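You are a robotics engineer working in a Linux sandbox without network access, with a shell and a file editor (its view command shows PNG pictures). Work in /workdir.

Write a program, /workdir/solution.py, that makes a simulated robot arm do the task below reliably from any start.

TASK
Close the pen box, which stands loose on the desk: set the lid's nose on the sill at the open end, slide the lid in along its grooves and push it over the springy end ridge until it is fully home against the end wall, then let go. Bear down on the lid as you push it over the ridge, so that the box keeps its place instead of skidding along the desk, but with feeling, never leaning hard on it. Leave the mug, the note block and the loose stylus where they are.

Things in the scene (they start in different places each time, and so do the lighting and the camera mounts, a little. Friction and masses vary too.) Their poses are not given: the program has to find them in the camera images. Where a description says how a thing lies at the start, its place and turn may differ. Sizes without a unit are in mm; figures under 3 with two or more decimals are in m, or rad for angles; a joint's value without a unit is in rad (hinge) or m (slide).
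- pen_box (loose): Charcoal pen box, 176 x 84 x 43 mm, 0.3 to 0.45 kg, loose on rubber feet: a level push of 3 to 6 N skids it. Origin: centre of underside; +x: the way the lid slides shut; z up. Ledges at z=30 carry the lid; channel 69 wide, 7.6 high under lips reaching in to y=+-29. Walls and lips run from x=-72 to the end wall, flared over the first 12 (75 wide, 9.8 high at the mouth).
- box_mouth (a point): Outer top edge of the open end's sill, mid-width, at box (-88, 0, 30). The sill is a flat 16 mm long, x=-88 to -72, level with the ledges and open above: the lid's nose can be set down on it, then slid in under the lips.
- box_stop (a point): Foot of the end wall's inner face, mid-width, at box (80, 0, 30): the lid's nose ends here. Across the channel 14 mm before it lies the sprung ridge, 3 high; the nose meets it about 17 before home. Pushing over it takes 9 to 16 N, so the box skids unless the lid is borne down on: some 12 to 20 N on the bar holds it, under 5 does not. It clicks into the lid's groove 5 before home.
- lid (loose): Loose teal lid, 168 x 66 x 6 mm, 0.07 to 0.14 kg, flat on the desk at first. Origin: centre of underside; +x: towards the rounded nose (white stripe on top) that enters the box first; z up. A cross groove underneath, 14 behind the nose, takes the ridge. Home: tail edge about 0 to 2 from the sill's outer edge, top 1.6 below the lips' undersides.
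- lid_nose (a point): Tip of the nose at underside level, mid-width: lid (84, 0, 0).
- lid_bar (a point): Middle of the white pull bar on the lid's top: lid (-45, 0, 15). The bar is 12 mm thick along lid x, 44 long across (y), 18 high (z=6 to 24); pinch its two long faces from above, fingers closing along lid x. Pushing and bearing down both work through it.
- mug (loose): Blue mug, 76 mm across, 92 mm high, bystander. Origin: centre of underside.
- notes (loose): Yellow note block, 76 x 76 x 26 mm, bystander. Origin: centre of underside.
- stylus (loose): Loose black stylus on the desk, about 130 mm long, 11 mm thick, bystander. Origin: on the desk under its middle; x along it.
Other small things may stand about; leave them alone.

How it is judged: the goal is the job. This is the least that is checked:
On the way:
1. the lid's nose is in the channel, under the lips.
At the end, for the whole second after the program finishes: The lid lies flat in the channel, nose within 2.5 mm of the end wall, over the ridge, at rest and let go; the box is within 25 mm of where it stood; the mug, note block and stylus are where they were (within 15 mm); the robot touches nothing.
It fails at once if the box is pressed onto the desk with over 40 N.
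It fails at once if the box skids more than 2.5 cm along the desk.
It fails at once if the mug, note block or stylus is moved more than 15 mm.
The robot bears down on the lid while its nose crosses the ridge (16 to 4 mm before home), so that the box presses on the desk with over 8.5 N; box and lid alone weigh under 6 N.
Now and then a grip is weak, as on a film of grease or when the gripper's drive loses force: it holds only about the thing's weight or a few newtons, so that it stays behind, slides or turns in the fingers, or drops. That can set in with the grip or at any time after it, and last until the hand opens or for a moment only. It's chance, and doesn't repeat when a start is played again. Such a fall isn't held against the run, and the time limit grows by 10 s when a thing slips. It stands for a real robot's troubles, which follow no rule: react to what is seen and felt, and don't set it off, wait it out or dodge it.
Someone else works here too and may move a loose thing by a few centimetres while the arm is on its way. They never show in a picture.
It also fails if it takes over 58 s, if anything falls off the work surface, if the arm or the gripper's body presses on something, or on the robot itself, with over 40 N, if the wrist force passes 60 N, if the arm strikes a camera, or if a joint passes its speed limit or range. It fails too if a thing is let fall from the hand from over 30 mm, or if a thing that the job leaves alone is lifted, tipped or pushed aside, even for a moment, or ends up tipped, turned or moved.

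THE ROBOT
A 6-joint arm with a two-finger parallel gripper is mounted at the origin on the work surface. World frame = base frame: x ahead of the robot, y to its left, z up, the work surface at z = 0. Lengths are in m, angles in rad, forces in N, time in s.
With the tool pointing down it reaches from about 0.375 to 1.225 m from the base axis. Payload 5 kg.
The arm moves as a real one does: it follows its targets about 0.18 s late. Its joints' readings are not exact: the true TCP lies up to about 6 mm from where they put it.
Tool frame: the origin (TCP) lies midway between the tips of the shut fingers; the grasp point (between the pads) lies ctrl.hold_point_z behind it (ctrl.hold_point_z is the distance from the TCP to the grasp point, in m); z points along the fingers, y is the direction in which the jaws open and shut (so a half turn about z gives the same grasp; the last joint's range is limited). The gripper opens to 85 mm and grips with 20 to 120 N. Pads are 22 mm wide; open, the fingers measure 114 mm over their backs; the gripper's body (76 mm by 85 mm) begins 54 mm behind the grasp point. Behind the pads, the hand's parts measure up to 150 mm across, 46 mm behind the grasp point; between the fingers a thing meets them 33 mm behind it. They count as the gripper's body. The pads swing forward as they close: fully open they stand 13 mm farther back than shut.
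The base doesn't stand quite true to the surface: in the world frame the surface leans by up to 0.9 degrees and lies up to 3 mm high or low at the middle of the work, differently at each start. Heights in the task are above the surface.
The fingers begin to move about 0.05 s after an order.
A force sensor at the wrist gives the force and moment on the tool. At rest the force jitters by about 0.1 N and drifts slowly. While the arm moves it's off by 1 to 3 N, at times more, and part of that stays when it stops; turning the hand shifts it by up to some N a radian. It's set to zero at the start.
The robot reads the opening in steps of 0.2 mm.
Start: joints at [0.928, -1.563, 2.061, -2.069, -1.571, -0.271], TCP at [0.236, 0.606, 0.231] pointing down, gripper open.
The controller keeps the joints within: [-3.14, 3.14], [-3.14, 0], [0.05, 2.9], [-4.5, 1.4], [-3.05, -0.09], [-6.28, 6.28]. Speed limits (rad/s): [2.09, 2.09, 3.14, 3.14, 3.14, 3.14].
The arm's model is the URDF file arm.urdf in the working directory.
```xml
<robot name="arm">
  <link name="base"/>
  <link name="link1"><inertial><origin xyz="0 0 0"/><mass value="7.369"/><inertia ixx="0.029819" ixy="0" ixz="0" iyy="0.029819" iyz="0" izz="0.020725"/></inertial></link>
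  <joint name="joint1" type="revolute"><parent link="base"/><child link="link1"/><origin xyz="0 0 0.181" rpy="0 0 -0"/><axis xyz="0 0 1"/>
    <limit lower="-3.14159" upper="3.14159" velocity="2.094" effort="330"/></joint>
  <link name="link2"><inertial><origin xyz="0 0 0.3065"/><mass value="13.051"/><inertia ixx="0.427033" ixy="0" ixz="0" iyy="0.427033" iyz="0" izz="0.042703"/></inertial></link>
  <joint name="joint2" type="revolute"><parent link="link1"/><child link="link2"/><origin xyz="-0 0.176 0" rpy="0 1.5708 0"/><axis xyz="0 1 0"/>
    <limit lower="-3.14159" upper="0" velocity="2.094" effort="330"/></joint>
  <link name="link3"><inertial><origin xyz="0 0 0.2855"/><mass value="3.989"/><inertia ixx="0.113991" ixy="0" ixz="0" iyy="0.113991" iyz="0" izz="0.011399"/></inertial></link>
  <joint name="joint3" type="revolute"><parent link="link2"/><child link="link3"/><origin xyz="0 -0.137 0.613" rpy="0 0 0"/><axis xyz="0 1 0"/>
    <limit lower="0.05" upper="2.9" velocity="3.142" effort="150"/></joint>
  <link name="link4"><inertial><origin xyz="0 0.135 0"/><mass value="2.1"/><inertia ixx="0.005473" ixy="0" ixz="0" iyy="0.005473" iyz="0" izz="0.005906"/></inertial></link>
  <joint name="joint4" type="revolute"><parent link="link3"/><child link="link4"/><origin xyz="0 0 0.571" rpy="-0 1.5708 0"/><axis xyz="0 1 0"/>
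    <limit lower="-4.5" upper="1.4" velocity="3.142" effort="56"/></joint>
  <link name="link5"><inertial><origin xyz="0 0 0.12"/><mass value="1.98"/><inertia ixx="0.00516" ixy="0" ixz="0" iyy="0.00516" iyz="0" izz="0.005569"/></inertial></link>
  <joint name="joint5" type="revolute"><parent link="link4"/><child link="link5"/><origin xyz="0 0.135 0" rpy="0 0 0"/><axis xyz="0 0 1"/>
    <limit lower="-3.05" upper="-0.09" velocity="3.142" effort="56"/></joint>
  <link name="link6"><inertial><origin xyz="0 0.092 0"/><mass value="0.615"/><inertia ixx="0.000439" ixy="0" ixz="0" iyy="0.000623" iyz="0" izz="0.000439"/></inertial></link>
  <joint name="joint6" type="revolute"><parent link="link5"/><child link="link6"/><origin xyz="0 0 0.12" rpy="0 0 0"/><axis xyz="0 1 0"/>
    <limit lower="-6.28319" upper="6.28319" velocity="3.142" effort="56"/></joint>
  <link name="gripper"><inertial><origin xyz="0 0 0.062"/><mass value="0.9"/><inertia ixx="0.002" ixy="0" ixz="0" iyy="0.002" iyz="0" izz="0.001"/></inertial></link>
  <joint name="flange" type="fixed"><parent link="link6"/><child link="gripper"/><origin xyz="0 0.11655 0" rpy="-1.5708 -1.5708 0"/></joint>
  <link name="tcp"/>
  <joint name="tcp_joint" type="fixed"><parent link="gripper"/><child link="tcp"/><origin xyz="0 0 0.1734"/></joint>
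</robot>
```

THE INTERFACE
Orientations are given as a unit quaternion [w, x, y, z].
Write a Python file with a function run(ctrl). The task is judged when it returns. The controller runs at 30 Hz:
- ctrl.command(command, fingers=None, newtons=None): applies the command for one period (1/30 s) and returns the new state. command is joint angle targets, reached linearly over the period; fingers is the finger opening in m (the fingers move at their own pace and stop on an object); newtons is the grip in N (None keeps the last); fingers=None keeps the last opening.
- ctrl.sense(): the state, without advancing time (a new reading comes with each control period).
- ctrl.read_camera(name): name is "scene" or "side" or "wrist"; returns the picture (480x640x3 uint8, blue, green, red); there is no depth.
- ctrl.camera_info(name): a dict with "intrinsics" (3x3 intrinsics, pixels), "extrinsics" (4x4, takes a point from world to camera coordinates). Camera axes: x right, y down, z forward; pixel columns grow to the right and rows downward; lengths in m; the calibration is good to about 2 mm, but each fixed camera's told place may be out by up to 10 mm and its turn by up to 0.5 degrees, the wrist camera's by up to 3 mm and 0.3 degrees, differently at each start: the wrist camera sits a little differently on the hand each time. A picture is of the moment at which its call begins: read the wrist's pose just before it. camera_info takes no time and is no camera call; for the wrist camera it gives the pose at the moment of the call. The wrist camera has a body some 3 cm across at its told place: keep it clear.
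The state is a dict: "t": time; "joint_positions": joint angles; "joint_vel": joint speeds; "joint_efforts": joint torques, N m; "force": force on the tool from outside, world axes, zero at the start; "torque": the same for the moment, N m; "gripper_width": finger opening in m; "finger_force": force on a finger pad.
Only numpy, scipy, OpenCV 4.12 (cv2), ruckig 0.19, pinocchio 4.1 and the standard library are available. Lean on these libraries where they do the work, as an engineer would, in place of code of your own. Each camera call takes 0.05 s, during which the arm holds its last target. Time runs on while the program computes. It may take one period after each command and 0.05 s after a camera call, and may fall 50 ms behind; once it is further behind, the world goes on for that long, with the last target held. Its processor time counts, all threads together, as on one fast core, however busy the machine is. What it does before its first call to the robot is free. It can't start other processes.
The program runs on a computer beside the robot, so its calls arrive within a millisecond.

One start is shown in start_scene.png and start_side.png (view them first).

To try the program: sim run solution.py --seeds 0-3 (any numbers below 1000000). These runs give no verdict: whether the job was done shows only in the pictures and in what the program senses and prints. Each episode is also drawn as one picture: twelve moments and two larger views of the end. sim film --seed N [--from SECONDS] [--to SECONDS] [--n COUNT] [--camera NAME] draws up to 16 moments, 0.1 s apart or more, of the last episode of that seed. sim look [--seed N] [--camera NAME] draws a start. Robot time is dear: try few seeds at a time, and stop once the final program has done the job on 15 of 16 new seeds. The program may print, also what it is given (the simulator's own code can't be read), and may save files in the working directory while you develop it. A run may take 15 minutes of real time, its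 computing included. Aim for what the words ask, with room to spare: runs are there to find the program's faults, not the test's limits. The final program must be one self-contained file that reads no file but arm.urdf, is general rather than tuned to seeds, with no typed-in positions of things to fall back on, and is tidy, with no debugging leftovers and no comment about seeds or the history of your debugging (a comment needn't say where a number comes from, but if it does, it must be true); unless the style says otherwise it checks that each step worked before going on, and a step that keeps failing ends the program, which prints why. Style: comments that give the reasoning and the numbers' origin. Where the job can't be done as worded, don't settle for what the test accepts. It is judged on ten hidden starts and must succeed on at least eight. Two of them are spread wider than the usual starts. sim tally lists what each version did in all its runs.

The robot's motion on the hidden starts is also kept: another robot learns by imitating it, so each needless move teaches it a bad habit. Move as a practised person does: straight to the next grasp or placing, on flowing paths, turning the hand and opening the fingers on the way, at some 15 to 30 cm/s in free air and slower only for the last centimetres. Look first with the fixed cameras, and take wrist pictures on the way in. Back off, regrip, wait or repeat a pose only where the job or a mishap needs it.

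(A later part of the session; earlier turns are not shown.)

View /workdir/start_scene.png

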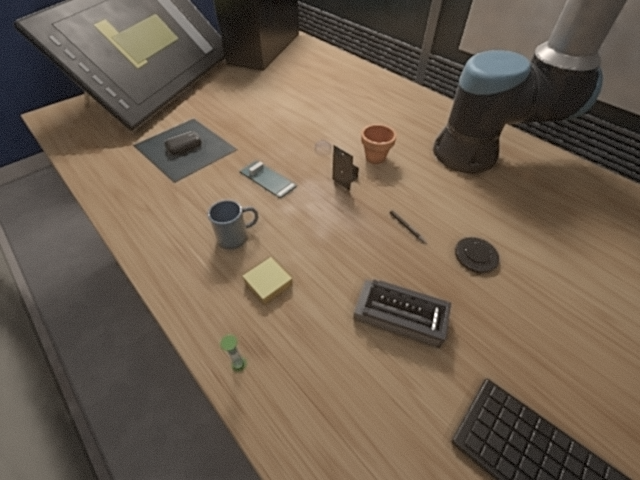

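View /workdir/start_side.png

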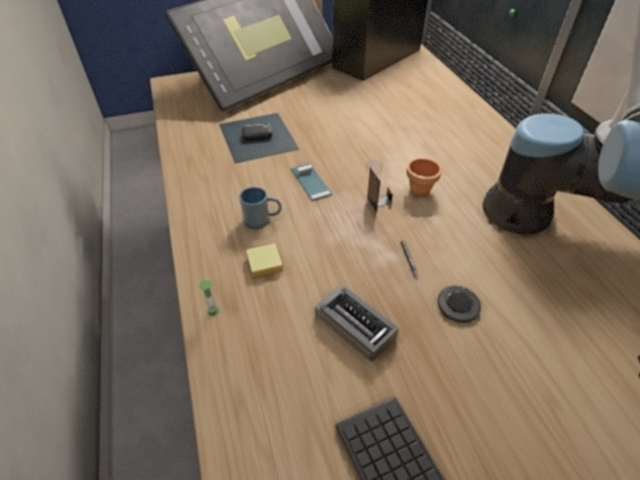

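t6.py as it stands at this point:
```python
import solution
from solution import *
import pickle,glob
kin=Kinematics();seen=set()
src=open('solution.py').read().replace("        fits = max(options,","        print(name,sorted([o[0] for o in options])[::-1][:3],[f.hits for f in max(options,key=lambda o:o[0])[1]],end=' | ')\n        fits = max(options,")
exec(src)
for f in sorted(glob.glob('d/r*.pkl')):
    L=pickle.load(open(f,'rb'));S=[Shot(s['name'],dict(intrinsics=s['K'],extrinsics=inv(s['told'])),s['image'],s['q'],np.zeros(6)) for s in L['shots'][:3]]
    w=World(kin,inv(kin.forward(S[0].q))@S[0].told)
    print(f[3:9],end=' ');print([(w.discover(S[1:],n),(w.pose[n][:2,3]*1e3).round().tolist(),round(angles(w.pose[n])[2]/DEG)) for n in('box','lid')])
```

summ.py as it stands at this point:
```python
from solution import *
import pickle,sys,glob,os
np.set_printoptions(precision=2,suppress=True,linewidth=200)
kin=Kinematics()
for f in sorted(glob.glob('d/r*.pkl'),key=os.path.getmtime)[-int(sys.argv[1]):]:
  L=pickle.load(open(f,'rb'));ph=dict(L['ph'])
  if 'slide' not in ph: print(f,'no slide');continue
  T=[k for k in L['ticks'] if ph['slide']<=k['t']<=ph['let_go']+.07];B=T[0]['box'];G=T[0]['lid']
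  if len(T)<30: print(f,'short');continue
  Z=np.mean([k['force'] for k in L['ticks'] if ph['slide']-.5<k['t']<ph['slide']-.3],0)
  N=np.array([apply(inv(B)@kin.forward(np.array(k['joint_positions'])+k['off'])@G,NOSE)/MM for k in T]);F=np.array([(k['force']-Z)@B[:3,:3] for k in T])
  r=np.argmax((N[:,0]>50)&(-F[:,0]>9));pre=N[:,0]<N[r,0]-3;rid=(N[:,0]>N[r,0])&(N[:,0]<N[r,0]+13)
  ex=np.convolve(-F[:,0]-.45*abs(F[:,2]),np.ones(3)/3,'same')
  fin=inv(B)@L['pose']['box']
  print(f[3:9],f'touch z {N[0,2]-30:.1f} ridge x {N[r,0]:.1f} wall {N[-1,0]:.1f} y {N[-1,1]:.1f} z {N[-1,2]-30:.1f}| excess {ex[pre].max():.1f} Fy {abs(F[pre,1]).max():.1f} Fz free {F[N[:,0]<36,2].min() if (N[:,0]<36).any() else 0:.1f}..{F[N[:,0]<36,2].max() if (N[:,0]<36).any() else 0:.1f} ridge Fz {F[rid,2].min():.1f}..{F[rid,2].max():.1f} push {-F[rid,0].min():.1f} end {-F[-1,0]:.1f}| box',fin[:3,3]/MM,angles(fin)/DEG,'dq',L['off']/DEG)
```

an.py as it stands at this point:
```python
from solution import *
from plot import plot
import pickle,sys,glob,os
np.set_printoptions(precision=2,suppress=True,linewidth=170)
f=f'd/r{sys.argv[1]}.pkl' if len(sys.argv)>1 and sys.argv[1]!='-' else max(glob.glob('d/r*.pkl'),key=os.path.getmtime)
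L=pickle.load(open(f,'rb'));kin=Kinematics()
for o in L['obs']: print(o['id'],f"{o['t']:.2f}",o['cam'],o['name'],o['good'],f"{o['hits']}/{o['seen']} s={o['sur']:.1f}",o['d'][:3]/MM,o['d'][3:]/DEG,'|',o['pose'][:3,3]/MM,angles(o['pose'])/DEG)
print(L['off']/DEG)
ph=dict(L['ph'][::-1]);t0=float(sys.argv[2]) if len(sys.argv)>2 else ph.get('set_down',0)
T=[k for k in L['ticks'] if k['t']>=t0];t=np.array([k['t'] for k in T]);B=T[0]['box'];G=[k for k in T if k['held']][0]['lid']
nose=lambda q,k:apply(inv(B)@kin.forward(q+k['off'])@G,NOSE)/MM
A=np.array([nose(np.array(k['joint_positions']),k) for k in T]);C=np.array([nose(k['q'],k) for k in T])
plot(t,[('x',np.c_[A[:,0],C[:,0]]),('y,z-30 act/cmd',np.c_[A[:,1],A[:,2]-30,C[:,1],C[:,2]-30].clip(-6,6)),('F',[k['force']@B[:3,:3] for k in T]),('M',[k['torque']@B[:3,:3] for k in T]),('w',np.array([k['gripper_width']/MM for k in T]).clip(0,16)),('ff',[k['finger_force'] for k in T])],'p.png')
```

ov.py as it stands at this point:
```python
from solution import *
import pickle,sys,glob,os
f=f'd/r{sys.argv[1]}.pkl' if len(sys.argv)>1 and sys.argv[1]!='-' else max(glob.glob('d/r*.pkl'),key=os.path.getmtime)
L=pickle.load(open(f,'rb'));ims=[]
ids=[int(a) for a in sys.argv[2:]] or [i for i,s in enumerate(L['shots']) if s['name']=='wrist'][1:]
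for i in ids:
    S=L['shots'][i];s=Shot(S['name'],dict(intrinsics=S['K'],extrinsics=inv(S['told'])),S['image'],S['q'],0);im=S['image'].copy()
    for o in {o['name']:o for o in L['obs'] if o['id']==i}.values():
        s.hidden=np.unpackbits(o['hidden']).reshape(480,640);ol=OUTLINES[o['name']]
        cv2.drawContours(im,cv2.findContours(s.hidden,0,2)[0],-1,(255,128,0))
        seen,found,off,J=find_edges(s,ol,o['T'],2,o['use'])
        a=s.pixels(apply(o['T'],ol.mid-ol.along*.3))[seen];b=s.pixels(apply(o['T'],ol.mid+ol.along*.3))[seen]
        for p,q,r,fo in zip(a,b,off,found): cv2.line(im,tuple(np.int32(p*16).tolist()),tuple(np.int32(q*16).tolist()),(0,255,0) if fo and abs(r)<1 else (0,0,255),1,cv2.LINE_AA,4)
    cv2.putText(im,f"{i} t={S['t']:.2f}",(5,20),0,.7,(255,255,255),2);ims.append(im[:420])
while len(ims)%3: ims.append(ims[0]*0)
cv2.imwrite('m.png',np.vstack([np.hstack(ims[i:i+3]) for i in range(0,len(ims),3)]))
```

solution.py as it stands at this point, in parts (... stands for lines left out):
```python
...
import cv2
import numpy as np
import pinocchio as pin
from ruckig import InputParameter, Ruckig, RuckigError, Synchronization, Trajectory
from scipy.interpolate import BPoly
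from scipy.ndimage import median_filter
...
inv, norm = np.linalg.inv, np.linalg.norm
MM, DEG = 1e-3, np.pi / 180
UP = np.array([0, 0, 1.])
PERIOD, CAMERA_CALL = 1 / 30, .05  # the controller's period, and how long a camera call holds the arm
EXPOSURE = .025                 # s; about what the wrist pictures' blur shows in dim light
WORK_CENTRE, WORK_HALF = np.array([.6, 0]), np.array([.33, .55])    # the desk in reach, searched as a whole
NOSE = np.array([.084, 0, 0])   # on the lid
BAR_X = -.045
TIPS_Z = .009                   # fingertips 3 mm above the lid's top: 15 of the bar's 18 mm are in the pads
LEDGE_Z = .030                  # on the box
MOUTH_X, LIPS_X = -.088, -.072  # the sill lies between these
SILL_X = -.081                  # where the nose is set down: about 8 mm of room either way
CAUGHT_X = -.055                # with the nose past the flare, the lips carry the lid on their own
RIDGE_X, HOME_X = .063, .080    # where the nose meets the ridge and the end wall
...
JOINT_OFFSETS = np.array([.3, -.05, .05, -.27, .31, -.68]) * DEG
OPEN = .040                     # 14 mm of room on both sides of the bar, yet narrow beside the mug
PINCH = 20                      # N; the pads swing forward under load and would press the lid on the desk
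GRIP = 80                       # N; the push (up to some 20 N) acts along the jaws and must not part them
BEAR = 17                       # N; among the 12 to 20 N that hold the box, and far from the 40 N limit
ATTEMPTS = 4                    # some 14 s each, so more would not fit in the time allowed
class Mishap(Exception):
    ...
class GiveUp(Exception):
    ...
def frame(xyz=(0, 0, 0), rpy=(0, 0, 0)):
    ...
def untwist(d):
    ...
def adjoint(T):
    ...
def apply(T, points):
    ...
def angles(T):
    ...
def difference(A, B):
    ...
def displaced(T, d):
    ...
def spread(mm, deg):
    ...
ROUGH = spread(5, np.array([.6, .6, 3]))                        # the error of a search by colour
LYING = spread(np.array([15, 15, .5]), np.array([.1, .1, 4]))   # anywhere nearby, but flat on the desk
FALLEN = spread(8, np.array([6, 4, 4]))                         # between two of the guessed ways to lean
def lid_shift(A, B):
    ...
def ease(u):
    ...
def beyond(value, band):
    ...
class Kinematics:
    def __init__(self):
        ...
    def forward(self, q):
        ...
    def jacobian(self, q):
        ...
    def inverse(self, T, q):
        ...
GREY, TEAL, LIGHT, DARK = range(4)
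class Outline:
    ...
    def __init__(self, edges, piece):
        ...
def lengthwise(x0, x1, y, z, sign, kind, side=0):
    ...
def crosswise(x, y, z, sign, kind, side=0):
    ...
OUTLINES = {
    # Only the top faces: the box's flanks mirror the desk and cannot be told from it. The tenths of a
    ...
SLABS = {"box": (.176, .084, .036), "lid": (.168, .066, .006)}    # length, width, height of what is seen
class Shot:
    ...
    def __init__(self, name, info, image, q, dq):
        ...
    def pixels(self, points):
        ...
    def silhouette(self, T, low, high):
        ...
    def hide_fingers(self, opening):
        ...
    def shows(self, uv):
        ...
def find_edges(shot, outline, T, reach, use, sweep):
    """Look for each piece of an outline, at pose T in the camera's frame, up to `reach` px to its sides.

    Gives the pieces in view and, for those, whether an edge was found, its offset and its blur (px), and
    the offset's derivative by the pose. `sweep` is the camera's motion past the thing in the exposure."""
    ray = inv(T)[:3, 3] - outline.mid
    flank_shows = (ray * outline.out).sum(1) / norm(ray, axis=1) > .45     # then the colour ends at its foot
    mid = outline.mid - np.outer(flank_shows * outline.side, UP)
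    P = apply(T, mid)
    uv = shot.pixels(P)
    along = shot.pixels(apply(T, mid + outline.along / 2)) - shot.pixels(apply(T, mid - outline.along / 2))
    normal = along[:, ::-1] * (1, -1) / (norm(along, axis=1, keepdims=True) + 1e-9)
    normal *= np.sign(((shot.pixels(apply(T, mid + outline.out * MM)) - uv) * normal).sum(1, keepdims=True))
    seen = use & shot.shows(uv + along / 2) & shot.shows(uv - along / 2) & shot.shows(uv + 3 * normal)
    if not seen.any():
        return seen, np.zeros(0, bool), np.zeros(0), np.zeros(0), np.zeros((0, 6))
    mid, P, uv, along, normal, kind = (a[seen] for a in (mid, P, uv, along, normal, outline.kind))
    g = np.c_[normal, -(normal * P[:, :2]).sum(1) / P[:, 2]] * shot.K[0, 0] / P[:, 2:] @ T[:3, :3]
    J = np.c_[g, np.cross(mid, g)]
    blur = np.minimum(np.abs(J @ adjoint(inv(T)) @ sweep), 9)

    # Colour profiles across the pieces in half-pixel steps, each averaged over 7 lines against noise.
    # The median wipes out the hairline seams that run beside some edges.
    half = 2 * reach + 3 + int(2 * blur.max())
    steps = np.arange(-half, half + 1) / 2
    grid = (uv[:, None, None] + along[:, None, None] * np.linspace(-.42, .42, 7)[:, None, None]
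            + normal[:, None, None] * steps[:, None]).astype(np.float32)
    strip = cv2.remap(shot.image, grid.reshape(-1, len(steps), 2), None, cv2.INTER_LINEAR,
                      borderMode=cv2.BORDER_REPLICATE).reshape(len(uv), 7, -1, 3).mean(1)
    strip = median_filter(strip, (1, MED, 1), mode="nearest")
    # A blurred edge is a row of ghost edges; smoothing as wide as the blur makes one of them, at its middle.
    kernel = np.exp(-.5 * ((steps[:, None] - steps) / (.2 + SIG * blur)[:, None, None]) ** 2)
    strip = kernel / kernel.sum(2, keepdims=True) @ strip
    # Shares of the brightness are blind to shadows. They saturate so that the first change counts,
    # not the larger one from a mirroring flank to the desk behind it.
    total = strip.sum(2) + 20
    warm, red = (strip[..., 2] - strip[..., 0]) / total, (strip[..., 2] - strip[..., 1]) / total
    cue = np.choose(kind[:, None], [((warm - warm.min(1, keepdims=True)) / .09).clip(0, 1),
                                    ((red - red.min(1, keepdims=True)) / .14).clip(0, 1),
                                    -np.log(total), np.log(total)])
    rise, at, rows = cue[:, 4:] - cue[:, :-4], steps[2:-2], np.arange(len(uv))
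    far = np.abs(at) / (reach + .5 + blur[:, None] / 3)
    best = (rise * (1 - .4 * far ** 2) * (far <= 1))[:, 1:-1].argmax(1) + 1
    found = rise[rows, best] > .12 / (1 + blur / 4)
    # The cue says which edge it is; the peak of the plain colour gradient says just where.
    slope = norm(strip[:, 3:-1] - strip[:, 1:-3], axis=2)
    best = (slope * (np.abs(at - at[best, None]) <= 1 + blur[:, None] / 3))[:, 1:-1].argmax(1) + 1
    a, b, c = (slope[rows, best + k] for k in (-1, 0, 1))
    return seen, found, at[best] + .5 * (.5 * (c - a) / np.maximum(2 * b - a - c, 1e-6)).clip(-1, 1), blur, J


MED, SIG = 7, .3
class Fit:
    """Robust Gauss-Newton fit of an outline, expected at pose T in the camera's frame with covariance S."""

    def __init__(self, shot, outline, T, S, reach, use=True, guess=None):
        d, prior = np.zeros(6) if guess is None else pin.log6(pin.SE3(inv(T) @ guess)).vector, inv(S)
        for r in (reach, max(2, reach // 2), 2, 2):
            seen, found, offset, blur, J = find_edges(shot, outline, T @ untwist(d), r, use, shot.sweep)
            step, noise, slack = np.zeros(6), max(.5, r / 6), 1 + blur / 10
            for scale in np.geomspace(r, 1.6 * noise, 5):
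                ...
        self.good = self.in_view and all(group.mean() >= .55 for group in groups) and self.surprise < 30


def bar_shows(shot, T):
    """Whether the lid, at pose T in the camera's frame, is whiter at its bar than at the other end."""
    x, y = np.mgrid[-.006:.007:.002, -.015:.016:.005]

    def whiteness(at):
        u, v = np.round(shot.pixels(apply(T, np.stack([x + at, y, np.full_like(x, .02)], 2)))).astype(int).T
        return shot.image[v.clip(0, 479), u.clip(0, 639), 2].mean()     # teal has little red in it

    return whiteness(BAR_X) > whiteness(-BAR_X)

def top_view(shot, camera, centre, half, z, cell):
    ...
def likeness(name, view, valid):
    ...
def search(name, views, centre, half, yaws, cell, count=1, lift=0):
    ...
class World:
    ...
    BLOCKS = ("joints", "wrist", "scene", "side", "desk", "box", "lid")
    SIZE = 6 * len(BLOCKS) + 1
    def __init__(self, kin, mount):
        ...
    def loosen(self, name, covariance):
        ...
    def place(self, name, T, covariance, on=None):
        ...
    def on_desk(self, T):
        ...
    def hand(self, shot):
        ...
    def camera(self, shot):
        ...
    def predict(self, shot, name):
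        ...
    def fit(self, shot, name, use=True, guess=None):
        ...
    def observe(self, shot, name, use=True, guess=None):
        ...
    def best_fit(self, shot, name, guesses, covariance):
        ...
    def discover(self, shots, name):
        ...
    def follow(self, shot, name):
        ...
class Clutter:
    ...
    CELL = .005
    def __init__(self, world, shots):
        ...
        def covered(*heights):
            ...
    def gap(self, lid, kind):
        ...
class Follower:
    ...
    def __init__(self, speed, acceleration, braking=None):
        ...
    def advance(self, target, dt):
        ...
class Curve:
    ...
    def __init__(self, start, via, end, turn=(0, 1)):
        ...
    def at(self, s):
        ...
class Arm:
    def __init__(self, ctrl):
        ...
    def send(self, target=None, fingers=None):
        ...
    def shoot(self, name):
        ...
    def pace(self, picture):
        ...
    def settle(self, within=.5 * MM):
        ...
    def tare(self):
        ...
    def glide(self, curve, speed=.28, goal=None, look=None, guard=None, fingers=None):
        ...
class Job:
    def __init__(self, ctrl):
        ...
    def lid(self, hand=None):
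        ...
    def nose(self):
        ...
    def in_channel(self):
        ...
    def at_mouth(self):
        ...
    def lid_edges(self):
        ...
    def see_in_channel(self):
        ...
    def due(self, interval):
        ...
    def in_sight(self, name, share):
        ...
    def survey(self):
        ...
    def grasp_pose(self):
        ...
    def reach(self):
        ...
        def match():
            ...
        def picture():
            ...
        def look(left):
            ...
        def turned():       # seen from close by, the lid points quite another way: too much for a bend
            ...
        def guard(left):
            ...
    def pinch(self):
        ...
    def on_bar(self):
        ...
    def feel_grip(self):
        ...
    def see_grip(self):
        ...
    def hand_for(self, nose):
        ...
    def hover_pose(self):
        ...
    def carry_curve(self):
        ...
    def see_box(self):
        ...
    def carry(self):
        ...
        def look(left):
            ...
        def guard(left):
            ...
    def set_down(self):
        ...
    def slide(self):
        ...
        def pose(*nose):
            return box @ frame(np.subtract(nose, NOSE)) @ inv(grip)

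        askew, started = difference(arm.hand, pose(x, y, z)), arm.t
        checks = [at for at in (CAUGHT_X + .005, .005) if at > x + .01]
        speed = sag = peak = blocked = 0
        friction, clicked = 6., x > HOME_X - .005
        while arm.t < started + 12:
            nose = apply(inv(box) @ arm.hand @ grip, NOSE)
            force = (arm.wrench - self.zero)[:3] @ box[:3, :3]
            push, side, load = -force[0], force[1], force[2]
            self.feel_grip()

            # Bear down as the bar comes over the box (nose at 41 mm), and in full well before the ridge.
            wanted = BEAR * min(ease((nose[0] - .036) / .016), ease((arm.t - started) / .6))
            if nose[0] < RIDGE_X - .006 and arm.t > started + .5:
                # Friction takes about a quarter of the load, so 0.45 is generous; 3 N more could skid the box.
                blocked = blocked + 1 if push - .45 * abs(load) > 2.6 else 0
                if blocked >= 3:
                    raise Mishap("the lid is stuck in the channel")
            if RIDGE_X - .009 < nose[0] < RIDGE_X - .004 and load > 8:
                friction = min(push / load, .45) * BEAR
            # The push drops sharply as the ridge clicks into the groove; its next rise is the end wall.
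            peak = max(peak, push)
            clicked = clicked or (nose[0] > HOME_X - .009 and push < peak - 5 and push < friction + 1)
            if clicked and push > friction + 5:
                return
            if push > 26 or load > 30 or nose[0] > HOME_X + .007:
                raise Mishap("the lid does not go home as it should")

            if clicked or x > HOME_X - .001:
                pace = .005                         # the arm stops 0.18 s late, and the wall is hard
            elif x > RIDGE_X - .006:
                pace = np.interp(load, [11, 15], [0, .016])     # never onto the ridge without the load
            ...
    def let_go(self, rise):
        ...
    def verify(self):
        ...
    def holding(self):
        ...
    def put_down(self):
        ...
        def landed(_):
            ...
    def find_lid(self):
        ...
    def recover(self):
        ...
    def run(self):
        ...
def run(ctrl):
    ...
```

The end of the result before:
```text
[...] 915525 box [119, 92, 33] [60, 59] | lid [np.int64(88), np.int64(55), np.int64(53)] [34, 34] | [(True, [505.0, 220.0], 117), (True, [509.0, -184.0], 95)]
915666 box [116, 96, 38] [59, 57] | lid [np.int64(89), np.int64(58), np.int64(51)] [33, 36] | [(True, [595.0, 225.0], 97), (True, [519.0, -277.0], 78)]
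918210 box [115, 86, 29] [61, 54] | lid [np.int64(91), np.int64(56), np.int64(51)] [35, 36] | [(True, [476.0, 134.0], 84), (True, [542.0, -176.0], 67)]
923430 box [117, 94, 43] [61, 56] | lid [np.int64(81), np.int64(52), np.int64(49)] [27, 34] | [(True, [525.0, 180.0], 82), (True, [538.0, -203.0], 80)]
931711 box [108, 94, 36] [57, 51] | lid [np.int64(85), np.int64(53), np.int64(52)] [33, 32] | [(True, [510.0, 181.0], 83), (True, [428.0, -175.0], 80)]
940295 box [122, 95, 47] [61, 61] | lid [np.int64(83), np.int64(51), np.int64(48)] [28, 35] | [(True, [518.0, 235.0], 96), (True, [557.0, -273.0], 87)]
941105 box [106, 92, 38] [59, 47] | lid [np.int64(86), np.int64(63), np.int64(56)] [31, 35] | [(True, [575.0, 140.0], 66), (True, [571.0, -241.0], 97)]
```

```bash
cd /workdir; python - <<'EOF'
exec(open('edlib.py').read())
rep('''    strip = median_filter(strip, (1, MED, 1), mode="nearest")
''','''    strip = median_filter(strip, (1, 1 + 2 * int(1.6 * MM * shot.K[0, 0] / max(P[:, 2].mean(), .1)), 1), mode="nearest")
''')
rep("# The median wipes out the hairline seams that run beside some edges.","# A median some 1.6 mm wide wipes out the hairline seams that run beside some edges.")
rep("SIG * blur",".35 * blur");rep("\n\nMED, SIG = 7, .3\n","\n")
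rep("np.interp(load, [11, 15], [0, .016])     # never","np.interp(load, [10, 14], [0, .013])     # never")
rep('''            sag += 2''','''            z += .0002 * max(load - BEAR - 5, 0) * dt       # and sooner when the ridge lifts the lid
            sag += 2''')
rep("push > 26 or load > 30","push > 26 or load > 31")
rep('''            if push > 26''','''            # With the 6 N that box and lid weigh at most, this load is still short of the 40 N limit.
            if push > 26''')
rep('''    def whiteness(at):''','''    def whiteness(at):''')
save()
d=open('ov.py').read().replace("seen,found,off,J=find_edges(s,ol,o['T'],2,o['use'])","seen,found,off,_,J=find_edges(s,ol,o['T'],2,o['use'],np.zeros(6))");open('ov.py','w').write(d)
EOF
sed -i 's/^if len(sys.argv)>2.*//' rp.py; python rp.py solution; python t6.py | cut -c1-40; sim run dev.py --seeds 100-103 | grep -v drawn; python summ.py 4
```

```text
918210 [ 0.7  0.6  0.6 -0. ] delay 1.7  3box
910949 [-1.2  1.8  2.3  0.2] delay 1.7 
912875 [-0.6 -0.4  0.5  0.1] delay 2.5 
889176 [-1.1  0.8 -0.1 -0.1] delay 2.9 
914404 [-0.7  0.  -1.  -0.1] delay 7.6 
940295 [ 1.3  0.3  1.5 -0.2] delay 3.5 
900927 [ 0.9 -0.1 -2.   0.2] delay -2.4 
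931711 [ 0.7  0.3 -1.8  0.2] delay 2.8 
913010 [-1.   0.1 -0.2 -0.1] delay 2.2 
892630 [0.3 0.6 0.5 0. ] delay 7.6 
915525 [ 0.3  1.  -0.9 -0.3] delay -0.5 
901418 [1.1 0.6 1.1 0.3] delay 5.6  5box 6box
923430 [-0.   0.1 -0.1 -0.3] delay 0.6 
911126 [ 0.3  0.5 -0.9 -0.1] delay 2.3 
941105 [-0.3  0.2  1.1  0.2] delay 11.0  5box
895572 [-0.  -0.5 -2.7 -0.4] delay -0.8 
mean [ 0.   0.4 -0.1 -0. ] rms [0.77, 0.65, 1.33, 0.19]
889176 box [102, 83, 42] [52, 50] | lid 
892630 box [121, 92, 39] [61, 60] | lid 
895572 box [118, 98, 33] [59, 59] | lid 
900927 box [115, 85, 42] [61, 54] | lid 
901418 box [103, 81, 25] [52, 51] | lid 
902776 box [113, 100, 31] [59, 54] | lid
910949 box [91, 77, 35] [44, 47] | lid [
911126 box [116, 99, 25] [56, 60] | lid 
912875 box [115, 91, 55] [57, 58] | lid 
913010 box [106, 93, 38] [59, 47] | lid 
914404 box [116, 100, 21] [58, 58] | lid
915525 box [122, 97, 34] [61, 61] | lid 
915666 box [118, 96, 36] [57, 61] | lid 
918210 box [116, 95, 29] [61, 55] | lid 
923430 box [122, 96, 49] [62, 60] | lid 
931711 box [113, 88, 38] [58, 55] | lid 
940295 box [122, 95, 46] [61, 61] | lid 
941105 box [112, 92, 39] [61, 51] | lid 
seed 100: ran (19.62 s, 0.39 s of it while the program computed)
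  peaks (forces smoothed over 0.04 s; joint_speed as a share of its limit): {'wrist_N': 25.65, 'joint_speed': 0.34}
  printed:
    At 5.1 s lost sight of the lid.
    Closed: the nose is seen 1.0 mm from the end wall.
    941105 survey@0.0 reach@0.0 recover@5.08 let_go@5.08 find_lid@6.28 reach@6.28 pinch@7.69 carry@8.06 set_down@10.01 slide@10.78 let_go@17.21 verify@18.27
seed 101: ran (15.62 s, 0.15 s of it while the program computed)
  peaks (forces smoothed over 0.04 s; joint_speed as a share of its limit): {'wrist_N': 21.18, 'joint_speed': 0.29}
  printed:
    Closed: the nose is seen -0.7 mm from the end wall.
    926452 survey@0.0 reach@0.0 pinch@4.82 carry@5.22 set_down@6.9 slide@7.67 let_go@13.2 verify@14.27
seed 102: ran (20.07 s, 0.22 s of it while the program computed)
  peaks (forces smoothed over 0.04 s; joint_speed as a share of its limit): {'wrist_N': 21.19, 'joint_speed': 0.34}; upsets: ['lid was moved 26 mm at 3.7 s']
  printed:
    At 5.9 s the grip has lost its force.
    Closed: the nose is seen -0.4 mm from the end wall.
    930945 survey@0.0 reach@0.0 pinch@5.14 carry@5.51 recover@5.92 put_down@5.92 let_go@6.06 find_lid@7.29 reach@7.29 pinch@8.67 carry@9.03 set_down@11.25 slide@11.98 let_go@17.65 verify@18.72
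seed 103: ran (16.67 s, 0.27 s of it while the program computed)
  peaks (forces smoothed over 0.04 s; joint_speed as a share of its limit): {'wrist_N': 22.72, 'joint_speed': 0.38}; upsets: ['lid was moved 18 mm at 3.9 s']
  printed:
    Closed: the nose is seen -0.2 mm from the end wall.
    895572 survey@0.0 reach@0.0 pinch@5.38 carry@5.75 set_down@8.22 slide@8.95 let_go@14.25 verify@15.32
4 run
926452 touch z -1.0 ridge x 64.4 wall 80.9 y 0.2 z -0.7| excess 0.5 Fy 1.8 Fz free -1.3..2.4 ridge Fz 17.5..20.7 push 13.2 end 3.0| box [ 0.11 -0.55 -0.06] [-0.03  0.01 -0.18] dq [ 0.34 -0.09  0.07 -0.21  0.35 -0.72]
895572 touch z -0.0 ridge x 63.1 wall 79.9 y 0.3 z -0.1| excess 0.2 Fy 1.4 Fz free -1.2..1.9 ridge Fz 15.1..23.6 push 13.5 end 1.5| box [0.38 0.1  0.04] [ 0.02 -0.01 -0.09] dq [ 0.35 -0.1   0.01 -0.24  0.34 -0.73]
930945 touch z 0.5 ridge x 65.2 wall 81.7 y 0.2 z -0.1| excess 1.1 Fy 1.1 Fz free -0.9..1.8 ridge Fz 17.8..20.9 push 12.7 end 2.3| box [ 1.31 -0.39 -0.03] [-0.05 -0.03  0.23] dq [ 0.24 -0.13  0.12 -0.16  0.42 -0.69]
941105 touch z -0.5 ridge x 65.4 wall 82.0 y 0.0 z -1.4| excess 0.0 Fy 1.9 Fz free -0.0..3.7 ridge Fz 15.4..23.0 push 14.1 end -2.3| box [1.1  2.01 0.22] [ 0.04 -0.08 -0.02] dq [ 0.36 -0.08  0.06 -0.23  0.3  -0.74]
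```

```bash
cd /workdir; python an.py 941105 | sed -n 2,44p; python ov.py 941105 9 10 11 12 13 14; cp m.png m9.png; python - <<'E'
from solution import *
import pickle,time
L=pickle.load(open('d/r941105.pkl','rb'));t=np.array([k['t'] for k in L['ticks']]);d=np.diff(t);print([(round(a,2),round(b,3)) for a,b in zip(t,d) if b>.09])
E
```

View /workdir/m9.png

View /workdir/p.png

```text
1 0.00 scene box True 61/62 s=0.5 [-2.36  2.83  1.73] [-0.02  0.99 -0.26] | [573.79 140.21  -0.13] [-0.    0.09 65.52]
2 0.00 side box True 51/62 s=0.7 [-2.35 -4.47 -4.07] [0.16 0.27 0.57] | [575.24 139.51  -0.2 ] [ 0.02  0.13 65.84]
1 0.00 scene lid True 35/36 s=4.0 [ 12.91 -11.22  20.46] [ 2.07 -1.56 -1.9 ] | [ 569.11 -242.06    0.58] [ 0.28  0.01 96.98]
2 0.00 side lid True 33/36 s=1.6 [16.04 -7.97 12.64] [ 0.75 -0.94  0.6 ] | [ 570.38 -241.11    0.5 ] [ 0.35 -0.05 97.38]
3 1.98 scene box True 54/62 s=0.1 [-0.43 -0.12 -0.94] [-0.12  0.29 -0.12] | [576.56 139.98   0.29] [ 0.29  0.17 65.8 ]
4 2.10 wrist box True 52/62 s=2.9 [-2.03  3.98  3.41] [ 1.48  0.04 -0.43] | [573.1  139.99   1.24] [ 0.47  0.17 65.6 ]
5 2.48 wrist box True 43/59 s=7.5 [-2.18 -2.41 -0.99] [-0.63 -0.43 -0.06] | [573.05 137.13  -0.82] [ 0.3   0.29 65.58]
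6 2.84 wrist box True 42/58 s=1.7 [-0.71  0.21 -1.36] [1.25 0.1  0.02] | [572.74 136.97  -1.21] [ 0.38  0.31 65.52]
7 3.19 wrist box True 50/62 s=2.0 [ 1.65 -0.07 -3.03] [-0.2  -0.06 -0.01] | [574.04 137.2   -0.88] [ 0.33  0.26 65.58]
8 3.36 scene lid True 35/36 s=3.3 [ 13.4  -11.36  17.99] [ 1.76 -1.56 -0.25] | [ 567.41 -244.52   -0.21] [ 0.53 -0.03 97.18]
9 3.48 wrist box True 58/62 s=0.2 [ 0.46  0.26 -0.8 ] [-0.36  0.11 -0.02] | [574.22 137.39  -0.75] [ 0.42  0.28 65.57]
9 3.48 wrist lid True 32/36 s=5.2 [-0.2   0.82 -1.15] [-0.27  0.25  0.99] | [ 567.03 -244.43   -0.35] [ 0.49 -0.05 98.03]
10 3.83 wrist lid True 32/36 s=0.5 [-0.26 -0.01 -0.47] [-0.61  0.2   0.09] | [ 567.02 -244.52   -0.45] [ 0.44 -0.04 98.09]
11 4.17 wrist lid True 34/36 s=1.7 [ 0.38 -1.04  2.29] [ 0.23 -0.04  0.1 ] | [ 567.44 -244.56   -0.21] [ 0.45 -0.01 98.17]
12 4.56 wrist lid False 22/27 s=5.6 [ 1.84  0.24 -0.36] [-0.68  0.37 -0.11] | [ 567.44 -244.56   -0.21] [ 0.45 -0.01 98.17]
13 6.28 wrist box False 0/0 s=0.0 [0. 0. 0.] [0. 0. 0.] | [574.73 137.11  -0.72] [ 0.37  0.24 65.54]
14 6.28 scene box True 60/62 s=0.3 [-0.95  1.   -1.72] [-0.1   0.58  0.13] | [574.67 137.23  -0.76] [ 0.37  0.25 65.55]
15 6.28 side box True 48/62 s=2.9 [-14.4    0.04 -18.18] [-0.75  1.41  0.42] | [574.44 137.5   -0.87] [ 0.37  0.27 65.6 ]
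13 6.28 wrist lid True 28/28 s=0.1 [-0.18  0.2   0.19] [-0.01  0.11 -0.23] | [ 566.55 -240.87   -0.13] [ 0.45  0.05 98.19]
16 6.53 wrist lid True 28/28 s=0.7 [-0.11  0.13 -0.07] [-0.11  0.14 -0.09] | [ 566.47 -240.95   -0.16] [ 0.43  0.06 98.11]
17 6.67 wrist lid True 28/28 s=0.2 [ 0.03  0.04 -0.06] [-0.05  0.1  -0.03] | [ 566.43 -240.93   -0.18] [ 0.42  0.07 98.09]
18 7.06 wrist lid True 23/27 s=1.2 [ 0.15  0.02 -1.25] [-0.29  0.08  0.01] | [ 566.38 -240.8    -0.43] [ 0.38  0.07 98.07]
19 7.44 wrist lid True 17/23 s=0.7 [-0.3  -0.24  0.33] [-0.36 -0.03  0.01] | [ 566.52 -240.84   -0.51] [ 0.31  0.08 98.07]
20 8.39 wrist lid True 25/25 s=1.1 [ 0.06 -0.24  0.91] [-0.18  0.12 -0.07] | [45.06 -0.07 -8.44] [-0.05  0.06 -0.05]
21 8.78 wrist lid True 25/25 s=0.6 [ 0.09 -0.04  0.  ] [-0.28  0.06  0.05] | [45.11 -0.11 -8.4 ] [-0.13  0.09 -0.02]
22 8.93 scene box True 59/62 s=0.2 [-0.29  0.13 -0.37] [-0.31  0.49  0.07] | [574.25 138.19  -1.35] [ 0.25  0.26 65.61]
23 9.31 wrist lid True 23/25 s=0.1 [ 0.01  0.   -0.06] [0.08 0.   0.03] | [45.11 -0.12 -8.42] [-0.11  0.09 -0.  ]
24 9.46 scene box True 59/62 s=0.2 [-0.65  0.64 -1.24] [-0.03  0.57  0.12] | [574.21 138.26  -1.37] [ 0.25  0.27 65.62]
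25 10.01 scene box True 58/62 s=0.4 [-0.69  1.31 -3.07] [ 0.03  0.07 -0.05] | [574.25 138.27  -1.36] [ 0.25  0.27 65.62]
26 10.01 wrist lid True 22/25 s=0.6 [-0.1  -0.09  0.03] [ 0.24 -0.    0.03] | [45.08 -0.16 -8.43] [-0.05  0.1   0.01]
27 11.81 wrist lid True 18/19 s=1.7 [ 0.01 -0.17  0.4 ] [ 0.17 -0.16  0.03] | [45.1  -0.22 -8.28] [-0.01  0.08  0.03]
28 12.53 wrist lid True 15/15 s=3.1 [ 0.11 -0.14  0.44] [ 0.06 -0.23  0.02] | [45.14 -0.26 -8.1 ] [0.01 0.06 0.04]
29 18.27 wrist box True 21/22 s=1.6 [1.64 1.71 0.54] [-0.05 -0.13  0.  ] | [573.16 140.38  -1.28] [ 0.27  0.23 65.6 ]
29 18.27 wrist lid True 10/10 s=1.3 [-1.99 -0.26  1.08] [-0.01 -0.14 -0.13] | [572.07 135.08  28.91] [ 0.28  0.18 65.5 ]
[ 0.36 -0.08  0.06 -0.23  0.3  -0.74]
[(np.float64(2.1), np.float64(0.142)), (np.float64(2.48), np.float64(0.133)), (np.float64(3.19), np.float64(0.133)), (np.float64(6.28), np.float64(0.25)), (np.float64(10.01), np.float64(0.133))]
```

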